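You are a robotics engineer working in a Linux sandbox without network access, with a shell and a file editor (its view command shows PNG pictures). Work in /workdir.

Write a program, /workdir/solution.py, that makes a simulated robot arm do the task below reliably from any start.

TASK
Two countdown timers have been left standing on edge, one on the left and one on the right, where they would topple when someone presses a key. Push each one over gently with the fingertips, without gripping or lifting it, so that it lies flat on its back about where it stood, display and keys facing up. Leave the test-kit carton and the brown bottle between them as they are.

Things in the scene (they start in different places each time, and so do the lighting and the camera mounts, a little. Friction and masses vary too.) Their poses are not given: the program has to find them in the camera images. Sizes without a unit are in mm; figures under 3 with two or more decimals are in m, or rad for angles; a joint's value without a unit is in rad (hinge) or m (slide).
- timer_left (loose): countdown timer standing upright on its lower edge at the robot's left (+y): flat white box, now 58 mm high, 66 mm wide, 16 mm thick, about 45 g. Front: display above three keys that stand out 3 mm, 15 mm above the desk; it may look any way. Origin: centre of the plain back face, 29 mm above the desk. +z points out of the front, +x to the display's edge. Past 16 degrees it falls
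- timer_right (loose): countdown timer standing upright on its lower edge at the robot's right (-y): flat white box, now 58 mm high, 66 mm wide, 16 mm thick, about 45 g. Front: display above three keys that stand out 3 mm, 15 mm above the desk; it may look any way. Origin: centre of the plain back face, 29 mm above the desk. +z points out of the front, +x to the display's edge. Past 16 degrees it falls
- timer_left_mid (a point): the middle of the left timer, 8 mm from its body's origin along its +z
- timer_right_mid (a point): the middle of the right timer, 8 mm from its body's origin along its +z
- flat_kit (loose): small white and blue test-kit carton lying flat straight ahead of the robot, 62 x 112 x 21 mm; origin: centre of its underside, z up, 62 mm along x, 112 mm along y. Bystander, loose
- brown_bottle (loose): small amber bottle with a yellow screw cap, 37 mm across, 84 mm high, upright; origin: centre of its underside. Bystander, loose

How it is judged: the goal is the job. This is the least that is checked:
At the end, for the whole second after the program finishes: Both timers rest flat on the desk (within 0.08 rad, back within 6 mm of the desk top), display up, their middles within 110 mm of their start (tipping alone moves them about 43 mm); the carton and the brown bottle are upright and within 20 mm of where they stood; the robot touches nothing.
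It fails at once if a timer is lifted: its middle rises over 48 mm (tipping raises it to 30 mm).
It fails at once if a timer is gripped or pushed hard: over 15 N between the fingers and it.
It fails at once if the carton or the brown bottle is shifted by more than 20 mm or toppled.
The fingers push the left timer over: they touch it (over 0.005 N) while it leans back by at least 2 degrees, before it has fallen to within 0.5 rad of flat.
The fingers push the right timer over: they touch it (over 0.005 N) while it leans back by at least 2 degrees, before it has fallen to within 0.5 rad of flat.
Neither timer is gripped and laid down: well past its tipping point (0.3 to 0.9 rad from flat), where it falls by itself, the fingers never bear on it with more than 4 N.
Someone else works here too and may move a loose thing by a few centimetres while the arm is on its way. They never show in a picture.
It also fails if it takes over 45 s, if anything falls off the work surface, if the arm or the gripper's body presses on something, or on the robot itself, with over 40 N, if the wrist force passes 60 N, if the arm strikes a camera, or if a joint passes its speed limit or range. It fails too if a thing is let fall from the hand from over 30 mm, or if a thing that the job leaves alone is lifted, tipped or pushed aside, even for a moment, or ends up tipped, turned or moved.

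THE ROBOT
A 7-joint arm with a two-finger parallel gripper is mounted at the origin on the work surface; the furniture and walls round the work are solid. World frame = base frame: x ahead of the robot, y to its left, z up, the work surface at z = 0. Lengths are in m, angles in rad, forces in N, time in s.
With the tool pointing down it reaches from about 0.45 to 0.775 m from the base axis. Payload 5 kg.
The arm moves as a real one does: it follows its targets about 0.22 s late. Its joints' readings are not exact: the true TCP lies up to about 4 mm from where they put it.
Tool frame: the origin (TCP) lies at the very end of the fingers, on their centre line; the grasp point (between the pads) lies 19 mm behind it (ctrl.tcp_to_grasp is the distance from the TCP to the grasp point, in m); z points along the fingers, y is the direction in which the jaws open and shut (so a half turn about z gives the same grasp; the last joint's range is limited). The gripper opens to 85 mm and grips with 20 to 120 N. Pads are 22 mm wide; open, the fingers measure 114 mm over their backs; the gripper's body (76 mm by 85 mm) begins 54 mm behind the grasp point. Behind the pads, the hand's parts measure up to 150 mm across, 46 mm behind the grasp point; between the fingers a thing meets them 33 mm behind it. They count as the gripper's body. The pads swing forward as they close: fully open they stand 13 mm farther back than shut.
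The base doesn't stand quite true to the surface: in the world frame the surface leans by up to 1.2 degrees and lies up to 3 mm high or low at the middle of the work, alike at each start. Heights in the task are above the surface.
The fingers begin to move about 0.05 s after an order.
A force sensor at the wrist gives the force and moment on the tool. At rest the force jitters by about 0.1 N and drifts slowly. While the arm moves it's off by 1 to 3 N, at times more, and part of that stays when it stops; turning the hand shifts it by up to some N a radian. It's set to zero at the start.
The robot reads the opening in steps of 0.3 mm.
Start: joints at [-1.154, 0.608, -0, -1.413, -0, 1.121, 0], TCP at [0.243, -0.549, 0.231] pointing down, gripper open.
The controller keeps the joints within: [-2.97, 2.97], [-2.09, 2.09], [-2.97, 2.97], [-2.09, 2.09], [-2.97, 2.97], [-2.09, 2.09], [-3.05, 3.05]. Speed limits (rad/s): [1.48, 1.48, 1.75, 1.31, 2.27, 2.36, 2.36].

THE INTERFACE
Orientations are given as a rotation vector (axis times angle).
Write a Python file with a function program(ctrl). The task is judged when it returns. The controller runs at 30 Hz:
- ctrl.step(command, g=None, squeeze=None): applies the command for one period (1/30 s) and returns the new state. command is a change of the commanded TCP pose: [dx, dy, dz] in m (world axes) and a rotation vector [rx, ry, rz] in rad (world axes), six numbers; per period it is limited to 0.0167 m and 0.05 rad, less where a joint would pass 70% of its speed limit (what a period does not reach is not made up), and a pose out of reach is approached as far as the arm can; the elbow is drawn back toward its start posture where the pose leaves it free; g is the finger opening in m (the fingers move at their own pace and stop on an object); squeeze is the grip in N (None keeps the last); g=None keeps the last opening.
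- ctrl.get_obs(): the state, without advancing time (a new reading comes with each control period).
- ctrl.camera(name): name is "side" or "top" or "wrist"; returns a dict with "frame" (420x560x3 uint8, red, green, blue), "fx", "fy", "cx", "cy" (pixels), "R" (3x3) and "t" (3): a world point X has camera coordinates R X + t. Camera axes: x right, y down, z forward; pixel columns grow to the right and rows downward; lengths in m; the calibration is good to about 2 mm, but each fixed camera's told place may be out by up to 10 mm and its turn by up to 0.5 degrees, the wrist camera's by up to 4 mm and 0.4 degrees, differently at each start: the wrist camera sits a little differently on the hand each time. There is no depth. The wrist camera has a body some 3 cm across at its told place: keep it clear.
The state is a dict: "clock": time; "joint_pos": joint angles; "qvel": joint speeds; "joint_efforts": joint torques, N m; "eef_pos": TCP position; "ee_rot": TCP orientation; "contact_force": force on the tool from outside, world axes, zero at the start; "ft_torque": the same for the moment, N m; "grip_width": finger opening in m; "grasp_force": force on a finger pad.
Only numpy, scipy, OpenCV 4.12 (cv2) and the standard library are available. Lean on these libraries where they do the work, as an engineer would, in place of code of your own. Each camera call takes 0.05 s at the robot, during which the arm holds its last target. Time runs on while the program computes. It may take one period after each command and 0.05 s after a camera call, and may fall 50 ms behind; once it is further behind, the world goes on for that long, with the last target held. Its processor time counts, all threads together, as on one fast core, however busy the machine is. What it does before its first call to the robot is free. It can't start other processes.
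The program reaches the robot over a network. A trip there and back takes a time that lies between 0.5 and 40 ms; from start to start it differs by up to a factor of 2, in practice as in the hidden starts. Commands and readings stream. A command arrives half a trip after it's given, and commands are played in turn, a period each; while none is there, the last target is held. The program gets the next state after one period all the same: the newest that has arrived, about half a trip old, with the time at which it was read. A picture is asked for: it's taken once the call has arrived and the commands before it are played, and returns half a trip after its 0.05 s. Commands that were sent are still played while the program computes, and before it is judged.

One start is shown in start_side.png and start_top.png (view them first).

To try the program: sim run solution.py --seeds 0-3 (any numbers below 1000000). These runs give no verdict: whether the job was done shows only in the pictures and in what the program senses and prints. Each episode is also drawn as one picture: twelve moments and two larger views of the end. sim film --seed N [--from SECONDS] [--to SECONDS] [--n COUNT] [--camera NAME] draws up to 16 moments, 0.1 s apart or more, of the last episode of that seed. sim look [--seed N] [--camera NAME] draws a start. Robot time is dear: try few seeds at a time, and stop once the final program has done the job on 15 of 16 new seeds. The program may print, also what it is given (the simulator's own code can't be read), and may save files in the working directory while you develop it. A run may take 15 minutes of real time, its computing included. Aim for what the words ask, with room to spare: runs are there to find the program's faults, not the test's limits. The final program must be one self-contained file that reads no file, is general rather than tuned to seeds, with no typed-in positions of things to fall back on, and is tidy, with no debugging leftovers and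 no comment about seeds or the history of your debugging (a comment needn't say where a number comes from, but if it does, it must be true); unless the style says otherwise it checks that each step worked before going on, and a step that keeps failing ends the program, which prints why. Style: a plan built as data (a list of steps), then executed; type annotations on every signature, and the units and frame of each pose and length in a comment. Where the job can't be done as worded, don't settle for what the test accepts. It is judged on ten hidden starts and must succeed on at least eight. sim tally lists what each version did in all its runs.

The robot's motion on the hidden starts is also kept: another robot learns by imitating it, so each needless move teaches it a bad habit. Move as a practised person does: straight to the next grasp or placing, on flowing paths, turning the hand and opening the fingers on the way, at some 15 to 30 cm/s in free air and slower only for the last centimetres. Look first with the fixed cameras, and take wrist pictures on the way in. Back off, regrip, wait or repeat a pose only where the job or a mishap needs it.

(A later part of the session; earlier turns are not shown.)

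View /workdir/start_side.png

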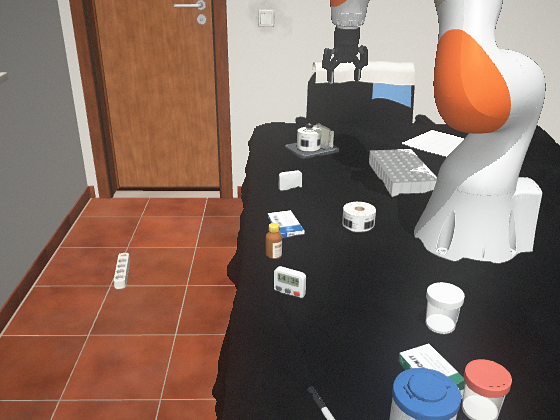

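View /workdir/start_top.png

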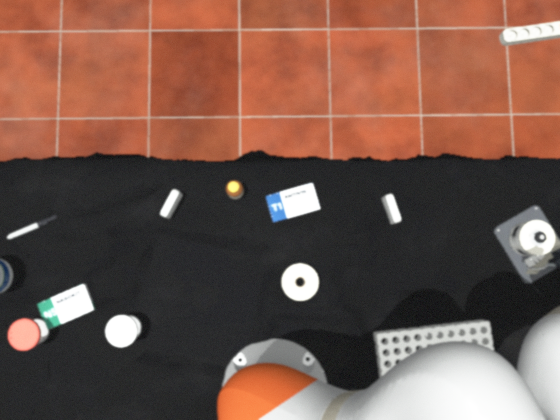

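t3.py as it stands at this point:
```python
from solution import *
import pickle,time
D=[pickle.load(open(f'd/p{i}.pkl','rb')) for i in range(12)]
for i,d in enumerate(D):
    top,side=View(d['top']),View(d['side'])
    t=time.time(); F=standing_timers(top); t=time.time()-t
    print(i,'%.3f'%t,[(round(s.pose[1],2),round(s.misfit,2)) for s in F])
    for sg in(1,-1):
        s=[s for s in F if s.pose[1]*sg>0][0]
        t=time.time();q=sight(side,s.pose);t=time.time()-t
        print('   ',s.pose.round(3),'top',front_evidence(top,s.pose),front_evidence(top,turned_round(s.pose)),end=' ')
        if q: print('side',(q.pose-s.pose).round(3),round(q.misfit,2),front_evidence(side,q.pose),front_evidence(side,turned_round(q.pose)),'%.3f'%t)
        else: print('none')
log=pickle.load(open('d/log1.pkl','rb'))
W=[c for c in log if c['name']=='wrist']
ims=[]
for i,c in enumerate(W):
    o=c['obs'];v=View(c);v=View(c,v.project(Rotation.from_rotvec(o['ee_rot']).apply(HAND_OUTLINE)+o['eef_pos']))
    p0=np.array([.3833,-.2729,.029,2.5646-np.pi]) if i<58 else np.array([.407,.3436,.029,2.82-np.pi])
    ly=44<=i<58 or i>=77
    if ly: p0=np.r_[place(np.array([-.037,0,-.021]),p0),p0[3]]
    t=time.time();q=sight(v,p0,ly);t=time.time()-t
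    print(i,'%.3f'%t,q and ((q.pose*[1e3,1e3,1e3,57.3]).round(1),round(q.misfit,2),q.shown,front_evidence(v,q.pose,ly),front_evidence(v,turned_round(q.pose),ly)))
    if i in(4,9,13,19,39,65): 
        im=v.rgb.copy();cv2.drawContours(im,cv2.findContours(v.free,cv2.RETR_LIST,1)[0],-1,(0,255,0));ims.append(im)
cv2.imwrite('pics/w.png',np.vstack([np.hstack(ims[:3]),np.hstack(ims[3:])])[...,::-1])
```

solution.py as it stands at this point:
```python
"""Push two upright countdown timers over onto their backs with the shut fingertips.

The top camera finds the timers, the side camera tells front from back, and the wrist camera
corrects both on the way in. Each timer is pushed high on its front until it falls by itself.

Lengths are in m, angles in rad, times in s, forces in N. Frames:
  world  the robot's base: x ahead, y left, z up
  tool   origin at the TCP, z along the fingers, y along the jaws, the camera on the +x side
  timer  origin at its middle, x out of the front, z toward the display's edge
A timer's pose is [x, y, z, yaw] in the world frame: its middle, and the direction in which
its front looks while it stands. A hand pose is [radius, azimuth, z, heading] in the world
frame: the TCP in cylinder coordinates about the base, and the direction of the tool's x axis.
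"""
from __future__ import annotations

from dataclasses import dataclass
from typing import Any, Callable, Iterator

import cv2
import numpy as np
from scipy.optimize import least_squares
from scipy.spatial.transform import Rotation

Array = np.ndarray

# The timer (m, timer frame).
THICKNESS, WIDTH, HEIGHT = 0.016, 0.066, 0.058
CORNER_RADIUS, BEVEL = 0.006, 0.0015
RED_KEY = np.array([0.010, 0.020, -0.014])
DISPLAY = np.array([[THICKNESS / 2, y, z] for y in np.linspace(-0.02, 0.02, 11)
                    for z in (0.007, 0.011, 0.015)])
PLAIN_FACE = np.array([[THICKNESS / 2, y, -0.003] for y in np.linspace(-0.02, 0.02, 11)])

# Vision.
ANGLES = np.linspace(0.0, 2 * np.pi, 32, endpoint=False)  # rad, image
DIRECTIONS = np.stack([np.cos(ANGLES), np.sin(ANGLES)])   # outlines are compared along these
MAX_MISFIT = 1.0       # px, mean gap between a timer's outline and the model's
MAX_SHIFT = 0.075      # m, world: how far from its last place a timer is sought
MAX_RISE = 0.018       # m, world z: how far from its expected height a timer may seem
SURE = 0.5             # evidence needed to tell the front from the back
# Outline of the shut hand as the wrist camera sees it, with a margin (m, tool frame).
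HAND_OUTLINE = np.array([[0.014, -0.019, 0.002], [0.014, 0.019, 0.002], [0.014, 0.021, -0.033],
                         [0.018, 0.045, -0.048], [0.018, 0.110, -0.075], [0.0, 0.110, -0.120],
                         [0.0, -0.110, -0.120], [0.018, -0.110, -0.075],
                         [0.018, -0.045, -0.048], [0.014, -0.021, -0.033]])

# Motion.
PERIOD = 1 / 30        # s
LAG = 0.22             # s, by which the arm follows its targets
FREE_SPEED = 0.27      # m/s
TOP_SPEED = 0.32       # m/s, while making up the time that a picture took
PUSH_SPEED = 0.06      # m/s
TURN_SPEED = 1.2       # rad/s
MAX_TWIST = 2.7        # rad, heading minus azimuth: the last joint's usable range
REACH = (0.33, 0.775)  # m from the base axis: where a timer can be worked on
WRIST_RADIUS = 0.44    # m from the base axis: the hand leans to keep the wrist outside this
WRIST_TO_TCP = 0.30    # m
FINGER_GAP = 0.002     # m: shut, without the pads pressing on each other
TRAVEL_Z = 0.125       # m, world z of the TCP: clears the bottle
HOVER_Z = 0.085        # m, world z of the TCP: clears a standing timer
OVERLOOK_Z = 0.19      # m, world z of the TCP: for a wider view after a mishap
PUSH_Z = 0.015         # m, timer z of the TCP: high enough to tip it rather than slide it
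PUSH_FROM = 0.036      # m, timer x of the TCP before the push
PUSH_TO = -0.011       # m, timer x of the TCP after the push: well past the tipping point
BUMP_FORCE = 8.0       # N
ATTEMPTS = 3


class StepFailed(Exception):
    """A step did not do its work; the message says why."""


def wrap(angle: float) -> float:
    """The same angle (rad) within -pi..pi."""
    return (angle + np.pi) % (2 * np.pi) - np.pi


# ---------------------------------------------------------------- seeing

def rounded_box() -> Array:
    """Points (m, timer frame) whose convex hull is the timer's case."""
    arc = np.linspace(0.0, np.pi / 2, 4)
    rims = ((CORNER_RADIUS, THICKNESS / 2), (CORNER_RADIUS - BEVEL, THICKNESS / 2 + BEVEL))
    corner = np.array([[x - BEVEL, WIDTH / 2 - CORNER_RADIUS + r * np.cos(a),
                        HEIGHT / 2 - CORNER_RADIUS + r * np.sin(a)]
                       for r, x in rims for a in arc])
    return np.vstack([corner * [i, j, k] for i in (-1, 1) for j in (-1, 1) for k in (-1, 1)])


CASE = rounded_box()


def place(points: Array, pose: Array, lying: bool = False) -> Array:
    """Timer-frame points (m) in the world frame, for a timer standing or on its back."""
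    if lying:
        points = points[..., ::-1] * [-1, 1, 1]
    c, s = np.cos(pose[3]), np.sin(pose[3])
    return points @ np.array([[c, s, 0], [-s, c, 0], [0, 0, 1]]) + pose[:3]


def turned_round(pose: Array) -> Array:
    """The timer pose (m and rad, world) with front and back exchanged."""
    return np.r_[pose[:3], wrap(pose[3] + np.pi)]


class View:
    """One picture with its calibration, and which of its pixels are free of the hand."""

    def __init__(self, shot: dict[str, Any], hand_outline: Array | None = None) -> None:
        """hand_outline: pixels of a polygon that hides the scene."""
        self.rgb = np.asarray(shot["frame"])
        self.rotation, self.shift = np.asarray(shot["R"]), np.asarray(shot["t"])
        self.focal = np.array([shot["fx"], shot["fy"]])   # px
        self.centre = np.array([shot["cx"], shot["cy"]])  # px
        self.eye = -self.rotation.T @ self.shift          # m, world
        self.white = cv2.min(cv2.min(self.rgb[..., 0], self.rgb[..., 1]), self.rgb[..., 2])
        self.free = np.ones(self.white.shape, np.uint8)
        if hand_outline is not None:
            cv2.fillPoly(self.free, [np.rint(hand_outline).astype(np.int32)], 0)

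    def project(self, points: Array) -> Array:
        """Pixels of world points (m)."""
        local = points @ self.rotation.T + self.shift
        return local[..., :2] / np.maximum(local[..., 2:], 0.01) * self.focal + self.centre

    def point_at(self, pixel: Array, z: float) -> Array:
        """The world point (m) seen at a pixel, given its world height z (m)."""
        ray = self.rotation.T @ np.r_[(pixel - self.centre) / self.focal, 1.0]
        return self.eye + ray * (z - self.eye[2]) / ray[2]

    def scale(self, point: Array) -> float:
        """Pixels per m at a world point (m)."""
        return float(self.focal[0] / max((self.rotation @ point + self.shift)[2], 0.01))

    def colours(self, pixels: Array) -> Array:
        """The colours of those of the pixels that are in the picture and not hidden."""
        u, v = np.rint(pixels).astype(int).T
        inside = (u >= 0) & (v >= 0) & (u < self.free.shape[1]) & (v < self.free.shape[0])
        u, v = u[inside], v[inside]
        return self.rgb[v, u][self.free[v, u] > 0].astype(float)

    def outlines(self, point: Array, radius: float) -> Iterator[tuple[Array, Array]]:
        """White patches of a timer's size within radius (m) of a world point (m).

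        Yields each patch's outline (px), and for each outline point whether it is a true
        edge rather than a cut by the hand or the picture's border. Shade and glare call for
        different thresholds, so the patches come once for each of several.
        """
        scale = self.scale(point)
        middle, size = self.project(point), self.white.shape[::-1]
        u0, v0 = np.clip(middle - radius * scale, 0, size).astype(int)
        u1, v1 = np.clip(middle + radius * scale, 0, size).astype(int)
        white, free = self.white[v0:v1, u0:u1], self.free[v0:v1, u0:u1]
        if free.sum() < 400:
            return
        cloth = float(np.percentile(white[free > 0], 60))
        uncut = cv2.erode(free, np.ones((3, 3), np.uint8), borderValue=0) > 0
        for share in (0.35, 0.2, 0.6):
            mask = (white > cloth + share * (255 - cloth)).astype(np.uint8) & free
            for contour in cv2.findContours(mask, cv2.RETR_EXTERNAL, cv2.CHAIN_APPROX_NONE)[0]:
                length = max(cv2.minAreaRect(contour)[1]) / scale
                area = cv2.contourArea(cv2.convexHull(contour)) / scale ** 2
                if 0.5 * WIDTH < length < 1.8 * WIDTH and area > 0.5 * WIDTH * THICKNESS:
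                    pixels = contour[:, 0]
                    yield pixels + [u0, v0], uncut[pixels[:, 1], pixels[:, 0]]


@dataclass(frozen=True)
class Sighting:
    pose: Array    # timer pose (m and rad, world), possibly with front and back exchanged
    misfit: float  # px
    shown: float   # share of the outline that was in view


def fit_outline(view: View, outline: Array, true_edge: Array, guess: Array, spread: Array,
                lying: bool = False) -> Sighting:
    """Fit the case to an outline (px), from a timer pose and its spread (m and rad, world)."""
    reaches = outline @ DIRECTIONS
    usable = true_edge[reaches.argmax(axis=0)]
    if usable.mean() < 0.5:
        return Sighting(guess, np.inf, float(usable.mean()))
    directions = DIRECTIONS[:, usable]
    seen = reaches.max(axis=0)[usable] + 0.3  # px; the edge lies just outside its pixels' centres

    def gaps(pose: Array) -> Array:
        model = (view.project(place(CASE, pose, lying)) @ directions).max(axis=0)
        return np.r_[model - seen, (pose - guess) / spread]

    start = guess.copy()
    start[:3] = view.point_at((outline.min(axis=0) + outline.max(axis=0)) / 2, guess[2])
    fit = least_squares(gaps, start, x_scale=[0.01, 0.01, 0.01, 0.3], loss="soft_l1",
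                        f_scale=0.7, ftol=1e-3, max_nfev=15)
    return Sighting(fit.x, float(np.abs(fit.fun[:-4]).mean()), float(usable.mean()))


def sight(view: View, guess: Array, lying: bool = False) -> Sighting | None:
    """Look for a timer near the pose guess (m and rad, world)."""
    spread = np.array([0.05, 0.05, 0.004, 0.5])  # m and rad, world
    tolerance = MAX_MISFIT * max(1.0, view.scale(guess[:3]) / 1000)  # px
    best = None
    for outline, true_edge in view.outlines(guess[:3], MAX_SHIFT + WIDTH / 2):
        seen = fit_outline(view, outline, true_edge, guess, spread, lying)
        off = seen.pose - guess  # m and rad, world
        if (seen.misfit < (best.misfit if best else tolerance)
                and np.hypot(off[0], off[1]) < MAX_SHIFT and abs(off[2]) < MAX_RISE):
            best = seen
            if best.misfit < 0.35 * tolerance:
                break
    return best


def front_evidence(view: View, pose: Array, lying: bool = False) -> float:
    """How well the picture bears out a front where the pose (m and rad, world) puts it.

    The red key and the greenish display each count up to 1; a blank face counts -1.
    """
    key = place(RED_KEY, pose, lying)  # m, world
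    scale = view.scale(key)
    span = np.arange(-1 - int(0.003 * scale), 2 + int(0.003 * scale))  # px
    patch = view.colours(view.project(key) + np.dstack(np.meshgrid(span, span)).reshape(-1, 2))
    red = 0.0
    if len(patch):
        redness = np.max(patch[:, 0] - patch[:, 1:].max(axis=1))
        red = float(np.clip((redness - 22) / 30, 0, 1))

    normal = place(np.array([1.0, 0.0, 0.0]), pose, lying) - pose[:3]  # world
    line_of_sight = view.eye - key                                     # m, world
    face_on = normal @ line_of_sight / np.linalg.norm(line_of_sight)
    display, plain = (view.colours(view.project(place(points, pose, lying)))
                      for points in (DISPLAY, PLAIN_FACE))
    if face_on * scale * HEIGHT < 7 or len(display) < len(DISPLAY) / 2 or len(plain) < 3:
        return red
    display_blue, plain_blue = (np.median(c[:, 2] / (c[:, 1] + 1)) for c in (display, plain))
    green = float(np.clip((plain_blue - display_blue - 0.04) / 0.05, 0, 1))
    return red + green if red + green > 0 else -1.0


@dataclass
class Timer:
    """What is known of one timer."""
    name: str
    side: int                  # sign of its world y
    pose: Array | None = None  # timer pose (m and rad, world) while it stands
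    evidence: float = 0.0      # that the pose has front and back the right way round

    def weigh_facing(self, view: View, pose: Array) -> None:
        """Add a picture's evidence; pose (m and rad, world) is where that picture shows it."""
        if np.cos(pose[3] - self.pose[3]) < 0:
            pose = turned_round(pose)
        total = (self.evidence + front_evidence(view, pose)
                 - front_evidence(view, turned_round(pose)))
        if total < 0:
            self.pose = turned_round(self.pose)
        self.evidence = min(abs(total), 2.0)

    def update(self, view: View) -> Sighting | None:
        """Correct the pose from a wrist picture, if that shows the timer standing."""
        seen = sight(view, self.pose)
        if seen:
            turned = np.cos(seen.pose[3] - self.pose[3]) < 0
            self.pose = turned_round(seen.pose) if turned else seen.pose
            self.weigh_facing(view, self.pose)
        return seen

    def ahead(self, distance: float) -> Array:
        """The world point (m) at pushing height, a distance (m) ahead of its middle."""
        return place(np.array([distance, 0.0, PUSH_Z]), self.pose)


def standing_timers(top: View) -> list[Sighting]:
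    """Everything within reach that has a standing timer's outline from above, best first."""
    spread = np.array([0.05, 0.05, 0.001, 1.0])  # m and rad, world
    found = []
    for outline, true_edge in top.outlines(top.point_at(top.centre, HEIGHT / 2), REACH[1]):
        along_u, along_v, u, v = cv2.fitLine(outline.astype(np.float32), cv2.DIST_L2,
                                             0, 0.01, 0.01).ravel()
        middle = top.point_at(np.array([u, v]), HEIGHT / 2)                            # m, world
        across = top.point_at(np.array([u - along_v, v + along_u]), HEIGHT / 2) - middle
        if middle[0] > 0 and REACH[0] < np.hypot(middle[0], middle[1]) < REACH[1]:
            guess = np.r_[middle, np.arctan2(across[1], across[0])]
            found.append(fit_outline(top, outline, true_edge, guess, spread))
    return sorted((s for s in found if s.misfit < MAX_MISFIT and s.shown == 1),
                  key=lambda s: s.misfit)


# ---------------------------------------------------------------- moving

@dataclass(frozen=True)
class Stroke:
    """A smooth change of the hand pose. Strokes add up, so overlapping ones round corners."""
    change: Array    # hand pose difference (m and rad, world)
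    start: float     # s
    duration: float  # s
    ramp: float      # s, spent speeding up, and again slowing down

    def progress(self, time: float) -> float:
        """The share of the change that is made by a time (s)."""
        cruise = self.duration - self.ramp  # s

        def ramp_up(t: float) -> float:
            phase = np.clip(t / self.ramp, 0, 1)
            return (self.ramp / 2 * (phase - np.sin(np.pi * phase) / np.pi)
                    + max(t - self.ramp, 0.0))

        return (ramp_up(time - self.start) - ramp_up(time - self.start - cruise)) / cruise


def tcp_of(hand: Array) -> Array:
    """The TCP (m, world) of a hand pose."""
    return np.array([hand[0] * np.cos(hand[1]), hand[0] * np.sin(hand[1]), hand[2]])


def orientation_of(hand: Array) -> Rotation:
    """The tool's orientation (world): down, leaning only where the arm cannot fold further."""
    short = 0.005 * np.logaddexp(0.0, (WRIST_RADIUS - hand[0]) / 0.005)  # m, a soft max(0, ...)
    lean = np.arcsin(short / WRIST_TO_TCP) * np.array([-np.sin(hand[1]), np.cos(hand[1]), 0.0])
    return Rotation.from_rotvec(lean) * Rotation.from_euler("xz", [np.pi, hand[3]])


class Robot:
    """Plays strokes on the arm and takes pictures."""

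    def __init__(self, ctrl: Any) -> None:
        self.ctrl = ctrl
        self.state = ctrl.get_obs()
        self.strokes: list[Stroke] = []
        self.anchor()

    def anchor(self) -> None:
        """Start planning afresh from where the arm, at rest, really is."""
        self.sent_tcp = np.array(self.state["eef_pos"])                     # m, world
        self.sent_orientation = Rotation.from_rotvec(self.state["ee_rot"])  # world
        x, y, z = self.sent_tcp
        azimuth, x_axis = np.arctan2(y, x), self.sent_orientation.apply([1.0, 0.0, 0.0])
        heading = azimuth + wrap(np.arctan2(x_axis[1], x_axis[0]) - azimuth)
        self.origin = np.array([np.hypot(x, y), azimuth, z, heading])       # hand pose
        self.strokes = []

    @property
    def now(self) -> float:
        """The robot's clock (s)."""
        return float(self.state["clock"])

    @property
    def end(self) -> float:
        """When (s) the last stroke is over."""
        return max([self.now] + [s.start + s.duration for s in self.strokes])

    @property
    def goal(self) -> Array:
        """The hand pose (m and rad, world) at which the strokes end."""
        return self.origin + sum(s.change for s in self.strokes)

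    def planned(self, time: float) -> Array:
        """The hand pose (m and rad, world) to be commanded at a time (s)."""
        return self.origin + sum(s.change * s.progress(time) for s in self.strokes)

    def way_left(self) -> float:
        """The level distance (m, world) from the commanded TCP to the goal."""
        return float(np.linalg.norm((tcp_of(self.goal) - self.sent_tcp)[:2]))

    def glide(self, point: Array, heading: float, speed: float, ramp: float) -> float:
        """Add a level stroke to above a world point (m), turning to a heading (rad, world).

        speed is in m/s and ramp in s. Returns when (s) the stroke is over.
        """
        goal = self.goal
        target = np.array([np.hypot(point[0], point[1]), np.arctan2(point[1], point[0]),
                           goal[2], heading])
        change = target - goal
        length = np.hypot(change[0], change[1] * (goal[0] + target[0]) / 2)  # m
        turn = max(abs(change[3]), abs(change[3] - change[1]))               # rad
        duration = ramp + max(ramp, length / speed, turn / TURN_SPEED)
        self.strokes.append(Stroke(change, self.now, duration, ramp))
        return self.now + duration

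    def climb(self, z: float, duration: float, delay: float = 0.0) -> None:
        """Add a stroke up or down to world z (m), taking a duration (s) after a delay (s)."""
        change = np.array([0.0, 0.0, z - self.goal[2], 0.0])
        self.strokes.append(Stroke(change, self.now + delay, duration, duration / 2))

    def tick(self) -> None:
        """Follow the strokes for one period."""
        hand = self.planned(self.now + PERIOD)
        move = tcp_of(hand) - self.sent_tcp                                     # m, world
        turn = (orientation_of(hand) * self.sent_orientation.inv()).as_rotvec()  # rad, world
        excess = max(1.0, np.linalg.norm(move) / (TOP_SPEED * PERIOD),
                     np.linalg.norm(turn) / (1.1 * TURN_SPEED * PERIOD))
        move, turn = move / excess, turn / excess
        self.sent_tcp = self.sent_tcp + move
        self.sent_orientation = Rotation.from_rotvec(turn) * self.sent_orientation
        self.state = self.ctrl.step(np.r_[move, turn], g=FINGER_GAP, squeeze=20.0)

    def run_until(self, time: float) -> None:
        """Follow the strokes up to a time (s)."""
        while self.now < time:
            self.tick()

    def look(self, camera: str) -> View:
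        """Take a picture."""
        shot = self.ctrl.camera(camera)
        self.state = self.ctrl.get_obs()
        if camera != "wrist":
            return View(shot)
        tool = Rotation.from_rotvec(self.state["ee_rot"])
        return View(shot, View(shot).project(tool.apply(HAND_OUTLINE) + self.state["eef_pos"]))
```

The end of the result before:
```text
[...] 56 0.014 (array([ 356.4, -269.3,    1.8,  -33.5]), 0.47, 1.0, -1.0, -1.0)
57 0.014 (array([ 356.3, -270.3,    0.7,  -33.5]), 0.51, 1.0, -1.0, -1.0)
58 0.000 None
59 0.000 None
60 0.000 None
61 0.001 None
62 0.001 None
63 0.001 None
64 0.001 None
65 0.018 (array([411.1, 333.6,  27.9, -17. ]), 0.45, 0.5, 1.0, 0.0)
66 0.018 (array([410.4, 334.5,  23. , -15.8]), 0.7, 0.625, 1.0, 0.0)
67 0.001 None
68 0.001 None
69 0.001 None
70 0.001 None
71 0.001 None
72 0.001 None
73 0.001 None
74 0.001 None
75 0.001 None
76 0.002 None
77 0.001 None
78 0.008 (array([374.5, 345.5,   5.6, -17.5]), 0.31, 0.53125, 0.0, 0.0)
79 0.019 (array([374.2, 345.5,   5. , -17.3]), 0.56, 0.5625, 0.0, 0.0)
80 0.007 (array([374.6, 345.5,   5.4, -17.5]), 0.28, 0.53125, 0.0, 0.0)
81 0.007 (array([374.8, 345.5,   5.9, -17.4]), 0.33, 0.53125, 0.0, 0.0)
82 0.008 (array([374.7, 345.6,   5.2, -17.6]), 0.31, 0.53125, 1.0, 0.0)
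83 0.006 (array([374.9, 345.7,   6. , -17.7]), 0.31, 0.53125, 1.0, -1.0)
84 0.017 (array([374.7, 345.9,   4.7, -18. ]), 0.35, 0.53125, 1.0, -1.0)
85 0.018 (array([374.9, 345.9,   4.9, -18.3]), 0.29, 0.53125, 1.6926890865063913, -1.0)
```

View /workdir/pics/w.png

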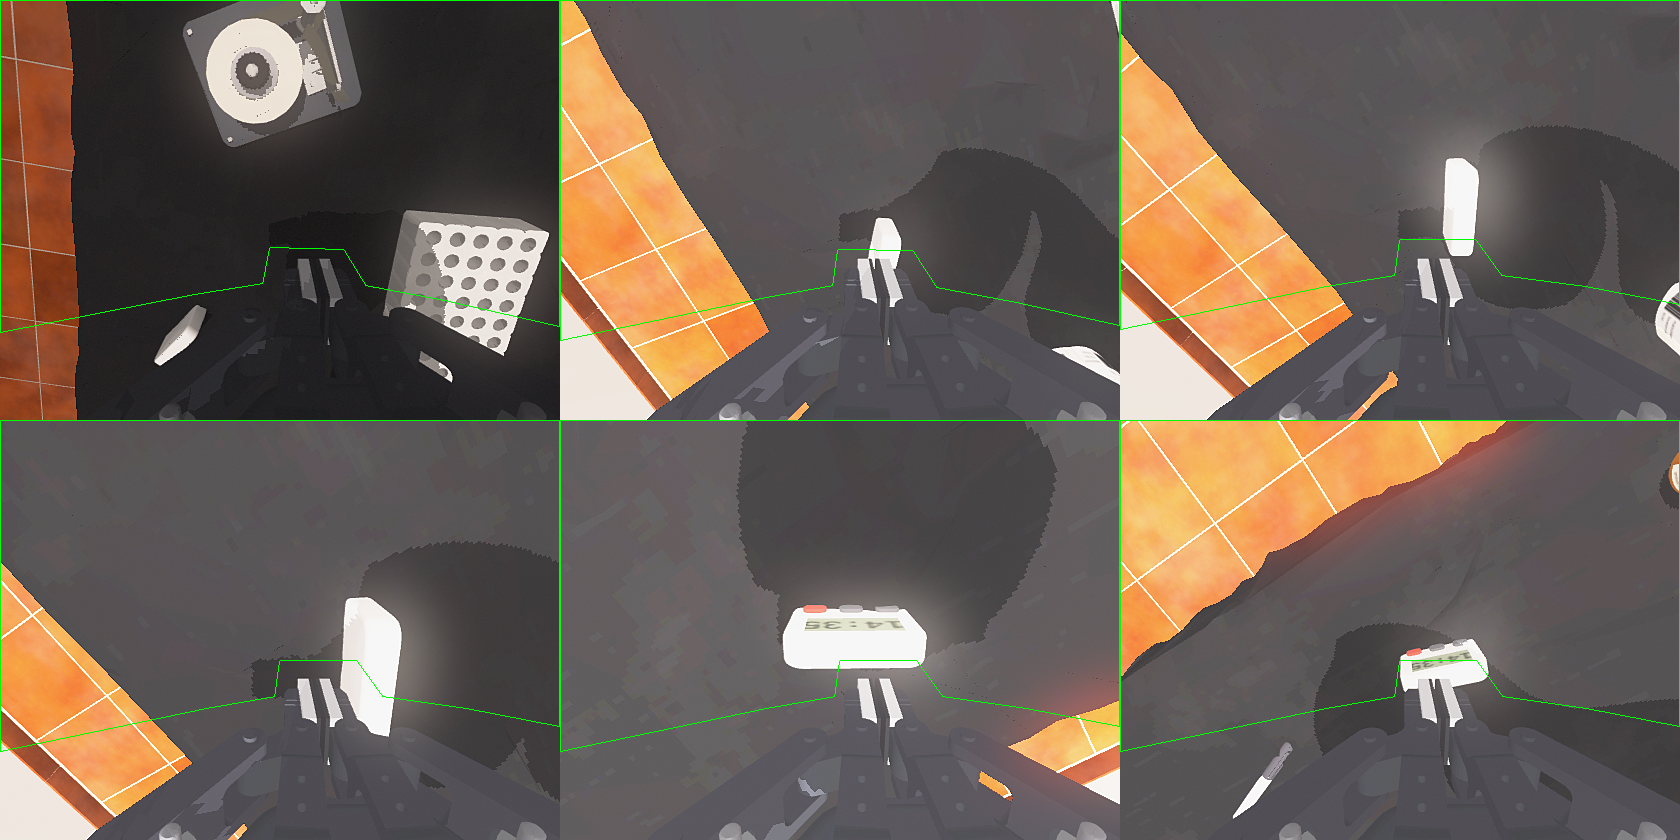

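```bash
cd /workdir; python - <<'E'
s=open('solution.py').read()
def rep(a,b):
    global s
    assert s.count(a)==1,a
    s=s.replace(a,b)
i=s.index('# Outline of the shut hand'); j=s.index('\n# Motion.')
s=s[:i]+'''# How far a timer may be from the pose expected of it, for each camera (m and rad, world).
TOP_SPREAD = np.array([0.05, 0.05, 0.001, 1.0])
SIDE_SPREAD = np.array([0.02, 0.02, 0.001, 0.05])
WRIST_SPREAD = np.array([0.05, 0.05, 0.002, 0.5])
# The shut hand in the wrist picture, with a margin for the camera's mounting (px).
HAND_OUTLINE = np.array([[287, 247], [340, 247], [357, 262], [362, 296], [415, 296], [560, 385],
                         [560, 420], [70, 420], [240, 297], [272, 297], [273, 262]], np.int32)
'''+s[j:]
rep('''hand_outline: Array | None = None) -> None:
        """hand_outline: pixels of a polygon that hides the scene."""
''','''on_wrist: bool = False) -> None:
''')
rep('''        if hand_outline is not None:
            cv2.fillPoly(self.free, [np.rint(hand_outline).astype(np.int32)], 0)''','''        if on_wrist:
            cv2.fillPoly(self.free, [HAND_OUTLINE], 0)''')
rep('''    directions = DIRECTIONS[:, usable]
''','''    if usable.mean() < 0.85:  # part of an outline says too little about the height
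        spread = np.r_[spread[:2], 0.0005, spread[3]]
    directions = DIRECTIONS[:, usable]
''')
rep('''guess: Array, lying: bool = False) -> Sighting | None:
    """Look for a timer near the pose guess (m and rad, world)."""
    spread = np.array([0.05, 0.05, 0.004, 0.5])  # m and rad, world
''','''guess: Array, spread: Array, lying: bool = False) -> Sighting | None:
    """Look for a timer near a pose that is known to within a spread (m and rad, world)."""
''')
rep("HEIGHT < 7","HEIGHT < 3.5")
rep("sight(view, self.pose)","sight(view, self.pose, WRIST_SPREAD)")
rep("    spread = np.array([0.05, 0.05, 0.001, 1.0])  # m and rad, world\n    found","    found")
rep("true_edge, guess, spread))","true_edge, guess, TOP_SPREAD))")
rep("PUSH_Z = 0.015 ","PUSH_Z = 0.014 ")
rep("PUSH_FROM = 0.036","PUSH_FROM = 0.038")
i=s.index('        if camera != "wrist":')
s=s[:i]+'''        return View(shot, on_wrist=camera == "wrist")

    def is_over(self, point: Array) -> bool:
        """Whether a world point (m) is close below the hand, on the wrist camera's side."""
        local = Rotation.from_rotvec(self.state["ee_rot"]).inv().apply(
            point - self.state["eef_pos"])  # m, tool
        return bool(local[0] > -0.015 and np.hypot(local[0], local[1]) < 0.08)

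    def run_gently_until(self, time: float) -> None:
        """Follow the strokes up to a time (s); give up if the hand bumps into something."""
        free_force = np.array(self.state["contact_force"])  # N, world
        while self.now < time:
            self.tick()
            if np.linalg.norm(self.state["contact_force"] - free_force) > BUMP_FORCE:
                raise StepFailed("the hand bumped into something")


# ---------------------------------------------------------------- the steps

def pushing_heading(hand: Array, timer: Timer) -> float:
    """The heading (rad, world) nearest a hand pose's that sets a flat of the fingers to the timer.

    Of the four flats, the one that would hide the timer from the wrist camera is left out.
    """
    x, y, _ = timer.ahead(PUSH_FROM)
    azimuth = np.arctan2(y, x)
    twists = [wrap(timer.pose[3] + np.pi + quarter * np.pi / 2 - azimuth) for quarter in (-1, 0, 1)]
    easiest = hand[3] - (hand[1] + azimuth) / 2  # rad: spares the hand and the last joint alike
    return azimuth + min((t for t in twists if abs(t) < MAX_TWIST), key=lambda t: abs(t - easiest))


def aim(robot: Robot, timer: Timer, ramp: float) -> float:
    """Head for the place before the timer's front, with a ramp (s). Returns the arrival (s)."""
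    start = timer.ahead(PUSH_FROM)  # m, world
    if not REACH[0] < np.hypot(start[0], start[1]) < REACH[1]:
        raise StepFailed("its front is out of reach")
    return robot.glide(start, pushing_heading(robot.goal, timer), FREE_SPEED, ramp)


def survey(robot: Robot, *timers: Timer) -> None:
    """Find the timers from above, and tell front from back as far as the fixed cameras can."""
    side, top = robot.look("side"), robot.look("top")
    candidates = standing_timers(top)
    for timer in timers:
        timer.pose = next((s.pose for s in candidates if s.pose[1] * timer.side > 0), None)
        if timer.pose is None:
            raise StepFailed(f"the top camera shows no {timer.name} standing")
        timer.evidence = 0.0
        timer.weigh_facing(top, timer.pose)
        seen = sight(side, timer.pose, SIDE_SPREAD)
        if seen:
            timer.weigh_facing(side, seen.pose)


def approach(robot: Robot, timer: Timer) -> None:
    """Swing to above the place before the timer's front, correcting by the wrist camera."""
    arrival = aim(robot, timer, ramp=0.55)
    robot.climb(TRAVEL_Z, arrival - robot.now)
    robot.climb(HOVER_Z, 0.8, delay=arrival - robot.now - 0.45)
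    while robot.now < arrival - 0.1 and not robot.is_over(timer.pose[:3]):
        robot.tick()
    while robot.now < arrival + 3.0:
        seen = timer.update(robot.look("wrist"))
        if seen:
            aim(robot, timer, ramp=0.25)
            if timer.evidence >= SURE and robot.way_left() < 0.015:
                return
        robot.run_until(robot.now + 0.15)
        if seen and timer.evidence >= SURE:
            while robot.way_left() > 0.015:
                robot.tick()
    raise StepFailed("cannot tell its front from its back" if seen
                     else "the wrist camera does not show it standing")


def lower(robot: Robot, timer: Timer) -> None:
    """Sink to pushing height, and check that the timer still stands before the fingertips."""
    robot.climb(timer.ahead(PUSH_FROM)[2], 0.65)
    robot.run_gently_until(robot.now + 0.3)
    if not any(timer.update(robot.look("wrist")) for _ in range(2)):
        raise StepFailed("the wrist camera no longer shows it standing")
    if np.linalg.norm(timer.ahead(PUSH_FROM) - tcp_of(robot.goal)) > 0.015:
        raise StepFailed("it has been moved")


def push(robot: Robot, timer: Timer) -> None:
    """Push the front slowly backward, past the tipping point."""
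    end = robot.glide(timer.ahead(PUSH_TO), robot.goal[3], PUSH_SPEED, ramp=0.25)
    robot.run_gently_until(end - 0.2)


def withdraw(robot: Robot, timer: Timer) -> None:
    """Rise clear, and check on the way up that the timer lies on its back."""
    robot.climb(TRAVEL_Z, 0.9)
    robot.run_until(robot.now + 0.45)
    fallen = np.array([-(HEIGHT + THICKNESS) / 2, 0.0, (THICKNESS - HEIGHT) / 2])  # m, timer
    expected = np.r_[place(fallen, timer.pose), timer.pose[3]]  # timer pose (m and rad, world)
    for camera, spread in 6 * [("wrist", WRIST_SPREAD)] + [("side", SIDE_SPREAD)]:
        view = robot.look(camera)
        seen = sight(view, expected, spread, lying=True)
        if seen and front_evidence(view, seen.pose, lying=True) >= SURE:
            print(f"The {timer.name} lies on its back.")
            return
        robot.run_until(robot.now + 0.12)
    raise StepFailed("it is not seen lying display up")


def back_off(robot: Robot) -> None:
    """After a mishap, rise straight up to where the wrist camera has a wider view."""
    robot.halt()
    robot.climb(OVERLOOK_Z, 1.0)
    robot.run_until(robot.end + 2 * LAG)
    robot.anchor()


# ---------------------------------------------------------------- the plan

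@dataclass(frozen=True)
class Step:
    action: Callable[..., None]
    timers: tuple[Timer, ...]
    retry_from: int  # index in the plan at which to resume if this step fails


def build_plan() -> list[Step]:
    """Look once, then deal with the timers in the order in which the arm comes to them."""
    timers = (Timer("right timer", side=-1), Timer("left timer", side=1))
    plan = [Step(survey, timers, retry_from=0)]
    for timer in timers:
        first = len(plan)
        plan += [Step(action, (timer,), first) for action in (approach, lower, push, withdraw)]
    return plan


def execute(plan: list[Step], robot: Robot) -> None:
    """Run the steps in turn. One that keeps failing ends the run."""
    failures = [0] * len(plan)
    index = 0
    while index < len(plan):
        step = plan[index]
        try:
            step.action(robot, *step.timers)
            index += 1
        except StepFailed as reason:
            names = " and ".join(timer.name for timer in step.timers)
            print(f"Step '{step.action.__name__}' failed for the {names}: {reason}.")
            if robot.strokes:
                back_off(robot)
            failures[step.retry_from] += 1
            if failures[step.retry_from] == ATTEMPTS:
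                print(f"Stopping after {ATTEMPTS} attempts; the job is not done.")
                return
            index = step.retry_from
    robot.run_until(robot.end + LAG)


def program(ctrl: Any) -> None:
    """Lay both timers on their backs."""
    plan = build_plan()
    execute(plan, Robot(ctrl))
'''
rep('''    def tick(self)''','''    def halt(self) -> None:
        """Drop what is left of the strokes."""
        self.origin, self.strokes = self.planned(self.now), []

    def tick(self)''')
open('solution.py','w').write(s)
E
sed -i 's/sight(side,s.pose)/sight(side,s.pose,SIDE_SPREAD)/; s/v=View(c);v=View(c,v.project.*$/v=View(c,True)/; s/sight(v,p0,ly)/sight(v,p0,WRIST_SPREAD,ly)/' t3.py; python t3.py | sed 's/np.float64//g' | grep -v None
cat > wrap.py <<'E'

# ---- development logging
import pickle as _pk, os as _os, time as _tm
_prog=program
def program(ctrl):
    L=dict(steps=[],shots=[],ev=[])
    class C:
        def get_obs(s): return ctrl.get_obs()
        def step(s,c,**k):
            o=ctrl.step(c,**k); L['steps'].append((np.array(c),o)); return o
        def camera(s,n):
            c=ctrl.camera(n); d=dict(c); d['name']=n; d['obs']=ctrl.get_obs(); L['shots'].append(d); return c
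    g=globals(); _s=g['sight']; _f=g['front_evidence']
    def sight(v,guess,spread,lying=False):
        q=_s(v,guess,spread,lying); o=ctrl.get_obs()
        L['ev'].append('%.2f %s tcp%s lying=%d '%(o['clock'],L['shots'][-1]['name'],(o['eef_pos']*1e3).round().astype(int),lying)+('None' if not q else 'd%s z%.0f yaw%.0f mis%.2f sh%.2f'%(((q.pose-guess)*[1e3,1e3,1e3,57.3]).round().astype(int),q.pose[2]*1e3,q.pose[3]*57.3,q.misfit,q.shown)))
        return q
    def fe(v,p,lying=False):
        e=_f(v,p,lying)
        if not L['ev']: L['ev'].append('')
        L['ev'][-1]+=' e%.1f'%e; return e
    g['sight']=sight; g['front_evidence']=fe
    try: _prog(C())
    finally:
        g['sight']=_s; g['front_evidence']=_f
        L['end']=[dict(ctrl.camera(n)) for n in('side','top','wrist')]
        print('\n'.join(L['ev']))
        _pk.dump(L,open('logs/%.3f.pkl'%_tm.time(),'wb'))
E
mkdir -p logs; rm d/run.pkl
```

```text
0 0.074 [((-0.24), 0.26), ((0.26), 0.31), ((-0.24), 0.31), ((0.26), 0.46)]
    [ 0.428  0.256  0.029 -3.043] top 0.0 0.0 none
    [ 0.424 -0.239  0.029 -1.697] top 0.0 -1.0 side [-0.004  0.025 -0.001  0.007] 0.87 0.0 -1.0 0.011
1 0.056 [((-0.25), 0.33), ((0.27), 0.63), ((-0.25), 0.64)]
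    [ 0.41   0.267  0.029 -2.539] top -1.0 0.0 side [ 0.002  0.013 -0.001 -0.062] 0.99 0.0 2.0 0.010
    [ 0.427 -0.249  0.029 -2.825] top 0.0 0.8666666666666667 side [ 0.004  0.025 -0.    -0.024] 0.88 0.0 2.0 0.009
2 0.069 [((0.34), 0.41), ((-0.27), 0.46)]
    [0.407 0.344 0.029 2.813] top 0.0 0.9333333333333333 none
    [ 0.383 -0.274  0.029  2.55 ] top 0.7 0.0 side [ 0.003 -0.023 -0.     0.079] 0.62 1.7026772328121662 0.0 0.013
3 0.054 [((0.24), 0.23), ((-0.29), 0.27), ((0.24), 0.54), ((-0.29), 0.74)]
    [ 0.378  0.238  0.029 -2.627] top 1.0 0.0 side [-0.002 -0.    -0.    -0.025] 0.58 0.0 -1.0 0.010
    [ 0.39  -0.292  0.029 -2.115] top 0.0 1.0 side [-0.005 -0.02  -0.    -0.074] 0.57 0.0 2.0 0.017
4 0.052 [((-0.28), 0.36), ((0.29), 0.44)]
    [ 0.429  0.289  0.029 -2.617] top -1.0 0.0 none
    [ 0.405 -0.285  0.029 -1.997] top 0.0 1.0 none
5 0.043 [((0.33), 0.48), ((-0.29), 0.91)]
    [0.421 0.326 0.029 1.744] top 0.0 -1.0 none
    [ 0.389 -0.294  0.029 -2.865] top 0.0 0.23333333333333334 none
6 0.036 [((-0.26), 0.47), ((0.27), 0.48)]
    [0.401 0.266 0.029 2.33 ] top 0.0 0.0 side [-0.001  0.006 -0.001  0.04 ] 0.86 2.0 0.0 0.005
    [ 0.429 -0.263  0.029  2.085] top 0.7666666666666667 0.0 side [-0.005  0.006 -0.     0.072] 0.52 2.0 0.0 0.019
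7 0.050 [((0.34), 0.54), ((-0.25), 0.62), ((-0.25), 0.97)]
    [ 0.414  0.338  0.029 -1.709] top -1.0 0.0 none
    [ 0.403 -0.246  0.029  2.013] top -1.0 0.0 side [-0.    -0.002 -0.     0.124] 0.73 -1.0 0.0 0.017
8 0.049 [((-0.29), 0.4), ((0.33), 0.6)]
    [0.4   0.33  0.029 1.774] top 0.0 0.9 side [-0.006 -0.019 -0.001  0.074] 0.99 -1.0 0.0 0.005
    [ 0.418 -0.295  0.029  2.337] top 1.0 0.0 side [-0.007 -0.034 -0.     0.057] 0.64 1.3383399209486166 0.0 0.023
9 0.045 [((-0.23), 0.39), ((0.25), 0.43), ((-0.23), 0.91)]
    [0.439 0.252 0.029 1.715] top 0.0 1.0 none
    [ 0.435 -0.232  0.029  2.594] top -1.0 0.0 side [-0.003  0.035 -0.     0.087] 0.92 -1.0 0.0 0.008
10 0.048 [((-0.33), 0.2), ((0.26), 0.24), ((0.26), 0.47), ((-0.33), 0.88)]
    [ 0.433  0.256  0.029 -2.212] top -1.0 0.0 side [ 0.001  0.012 -0.001 -0.044] 0.87 0.0 1.88627450980392 0.009
    [ 0.409 -0.327  0.029  2.143] top -1.0 0.0 side [ 0.004  0.018 -0.     0.046] 0.67 -1.0 0.0 0.007
11 0.042 [((-0.22), 0.33), ((0.28), 0.6), ((-0.23), 0.84)]
    [ 0.383  0.283  0.029 -2.941] top 0.0 0.0 side [ 0.025 -0.008 -0.    -0.011] 0.87 0.0 2.0 0.005
    [ 0.383 -0.224  0.029 -2.305] top 0.0 1.0 side [ 0.028 -0.015 -0.    -0.057] 0.88 0.0 2.0 0.008
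0 0.007 (array([ 394.5, -262.2,   12. ,  -34.4]), 0.34, 1.0, -1.0, 0.9666666666666667)
1 0.010 (array([ 394.4, -261.5,   11.5,  -34.7]), 0.37, 1.0, -1.0, 0.26666666666666666)
2 0.017 (array([ 394.3, -263.1,   12.3,  -34.9]), 0.36, 1.0, -1.0, 1.0)
3 0.010 (array([ 394.2, -263.1,   11.9,  -34.5]), 0.38, 1.0, -1.0, 1.0)
10 0.012 (array([ 390.8, -283. ,   29.1,  -30.9]), 0.51, 0.53125, -1.0, 0.0)
11 0.008 (array([ 391.7, -284.2,   28.9,  -32.9]), 0.57, 0.59375, -1.0, 0.0)
12 0.008 (array([ 392.1, -285.3,   28.9,  -33.7]), 0.72, 0.6875, -1.0, 0.0)
13 0.007 (array([ 392. , -284.9,   28.8,  -33.9]), 0.74, 0.65625, -1.0, 0.0)
14 0.007 (array([ 392.1, -285.3,   28.9,  -33.8]), 0.72, 0.625, -1.0, 0.0)
15 0.008 (array([ 391.5, -284.4,   28.7,  -32.4]), 0.94, 0.65625, -1.0, 0.0)
16 0.010 (array([ 391.3, -283.8,   24.8,  -33.6]), 0.64, 0.75, -1.0, 0.0)
17 0.009 (array([ 391.8, -284.7,   28.6,  -34.3]), 1.13, 0.625, -1.0, 0.0)
18 0.008 (array([ 390.4, -283.7,   28.8,  -30.4]), 0.98, 0.53125, -1.0, 0.0)
19 0.011 (array([ 388.7, -282.8,   28.8,  -26.1]), 0.89, 0.53125, -1.0, 0.0)
20 0.008 (array([ 391.4, -284.8,   28.8,  -32.9]), 0.71, 0.6875, -1.0, 0.0)
21 0.009 (array([ 391.6, -283.7,   23.6,  -33.3]), 0.69, 0.8125, -1.0, 0.0)
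22 0.008 (array([ 391.7, -284.7,   25.3,  -33.6]), 0.52, 0.84375, -1.0, 0.0)
23 0.003 (array([ 392.1, -285.1,   24.2,  -33.6]), 0.23, 0.875, -1.0, 0.0)
24 0.005 (array([ 392.3, -286. ,   24. ,  -33.6]), 0.2, 1.0, 0.0, 0.0)
25 0.005 (array([ 392.3, -287.3,   24.4,  -33.2]), 0.26, 1.0, 0.0, 1.0)
26 0.004 (array([ 392.2, -288.4,   24.8,  -32.7]), 0.28, 1.0, 0.0, 1.0)
27 0.005 (array([ 391.7, -289.7,   25.9,  -32.6]), 0.32, 1.0, 0.0, 1.5922151450813857)
28 0.005 (array([ 391.2, -290.2,   25.7,  -32.7]), 0.31, 1.0, 0.0, 2.0)
29 0.005 (array([ 390.5, -290.8,   26.3,  -32.5]), 0.29, 1.0, 0.0, 2.0)
30 0.005 (array([ 390.3, -291.4,   25.7,  -32.7]), 0.23, 1.0, 0.0, 2.0)
31 0.005 (array([ 390. , -291.6,   25.9,  -32.9]), 0.24, 1.0, 0.0, 2.0)
32 0.004 (array([ 389.7, -291.8,   25.5,  -33. ]), 0.29, 1.0, 0.0, 2.0)
33 0.004 (array([ 389.6, -291.8,   25.8,  -33.3]), 0.25, 1.0, 0.0, 2.0)
34 0.004 (array([ 389.7, -291.8,   25.8,  -32.9]), 0.37, 1.0, 0.0, 2.0)
35 0.005 (array([ 389.6, -291.7,   26.3,  -32.9]), 0.28, 1.0, 0.0, 2.0)
36 0.005 (array([ 389.6, -291.9,   26.2,  -32.9]), 0.36, 1.0, 0.0, 2.0)
37 0.004 (array([ 389.6, -291.8,   26.5,  -32.9]), 0.38, 1.0, 0.0, 2.0)
38 0.005 (array([ 389.7, -291.9,   26.7,  -32.8]), 0.48, 1.0, 0.0, 2.0)
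39 0.005 (array([ 389.7, -291.9,   26.6,  -32.8]), 0.45, 1.0, 0.0, 2.0)
40 0.006 (array([ 389.6, -292. ,   26.7,  -32.9]), 0.49, 1.0, 0.0, 2.0)
41 0.006 (array([ 389.6, -292. ,   26.7,  -32.8]), 0.48, 0.96875, 0.0, 2.0)
42 0.013 (array([ 388.8, -291. ,   24.9,  -33.5]), 1.79, 0.875, 0.0, 2.0)
44 0.004 (array([ 353.5, -269. ,    6.1,  -32.4]), 0.45, 1.0, -1.0, -1.0)
45 0.004 (array([ 353.8, -269.2,    6.5,  -32.5]), 0.4, 0.875, -1.0, -1.0)
46 0.004 (array([ 353.9, -269.2,    7.4,  -32.6]), 0.45, 0.84375, -1.0, -1.0)
47 0.005 (array([ 354. , -269.2,    7.3,  -32.7]), 0.45, 0.84375, -1.0, -1.0)
48 0.005 (array([ 353.9, -269.2,    6.4,  -32.4]), 0.42, 1.0, -1.0, -1.0)
49 0.004 (array([ 353.8, -269. ,    6.2,  -33.2]), 0.47, 1.0, -1.0, -1.0)
50 0.004 (array([ 353.9, -269. ,    5.5,  -32.4]), 0.39, 1.0, -1.0, -1.0)
51 0.004 (array([ 354. , -269. ,    4.7,  -32.7]), 0.35, 1.0, -1.0, -1.0)
52 0.004 (array([ 354.1, -269.1,    4.3,  -32.6]), 0.3, 1.0, -1.0, -1.0)
53 0.003 (array([ 354.2, -269.1,    4.4,  -33. ]), 0.36, 1.0, -1.0, -1.0)
54 0.003 (array([ 354.5, -269. ,    4.2,  -32.7]), 0.32, 1.0, -1.0, -1.0)
55 0.005 (array([ 355.5, -268.7,    3.8,  -32.6]), 0.37, 1.0, -1.0, -1.0)
56 0.007 (array([ 356.5, -269.2,    1.9,  -33.5]), 0.45, 1.0, -1.0, -1.0)
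57 0.009 (array([ 356.3, -270.2,    1. ,  -33.5]), 0.52, 1.0, -1.0, -1.0)
64 0.006 (array([412. , 333.6,  29. , -17.5]), 0.51, 0.53125, 1.0, 0.0)
65 0.008 (array([413. , 334.5,  28.5, -13.6]), 1.1, 0.75, 1.0, 0.0)
66 0.008 (array([413.2, 334.4,  28.6, -13.7]), 1.13, 0.75, 1.0, 0.0)
67 0.008 (array([413.3, 334.5,  28.5, -13.7]), 1.14, 0.75, 2.0, 0.0)
68 0.008 (array([413.2, 334.6,  28.6, -13. ]), 1.05, 0.71875, 1.0, 0.0)
76 0.008 (array([408.5, 335.6,  28.5, -16.4]), 1.25, 0.5, 0.0, 0.0)
78 0.010 (array([374.8, 345.5,   7.8, -17.4]), 0.41, 0.53125, 0.0, 0.0)
79 0.010 (array([374.6, 345.9,   5.2, -18.6]), 1.0, 0.65625, 0.0, 0.0)
80 0.010 (array([374.1, 345.9,   3.4, -18.4]), 1.32, 0.71875, 0.0, 0.0)
81 0.011 (array([374.3, 346. ,   1.4, -18.7]), 0.91, 0.78125, 1.0, 0.0)
82 0.011 (array([374.2, 346. ,   0.5, -18.5]), 0.8, 0.8125, 1.0, 0.0)
83 0.009 (array([374.9, 346. ,   3.9, -18.4]), 1.06, 0.75, 1.0, -1.0)
84 0.010 (array([375.1, 346.3,   2.2, -19.2]), 0.93, 0.78125, 1.7126532459386798, -1.0)
85 0.009 (array([375.3, 346.1,   3.7, -18.6]), 0.92, 0.78125, 1.8000271076172412, -1.0)
```

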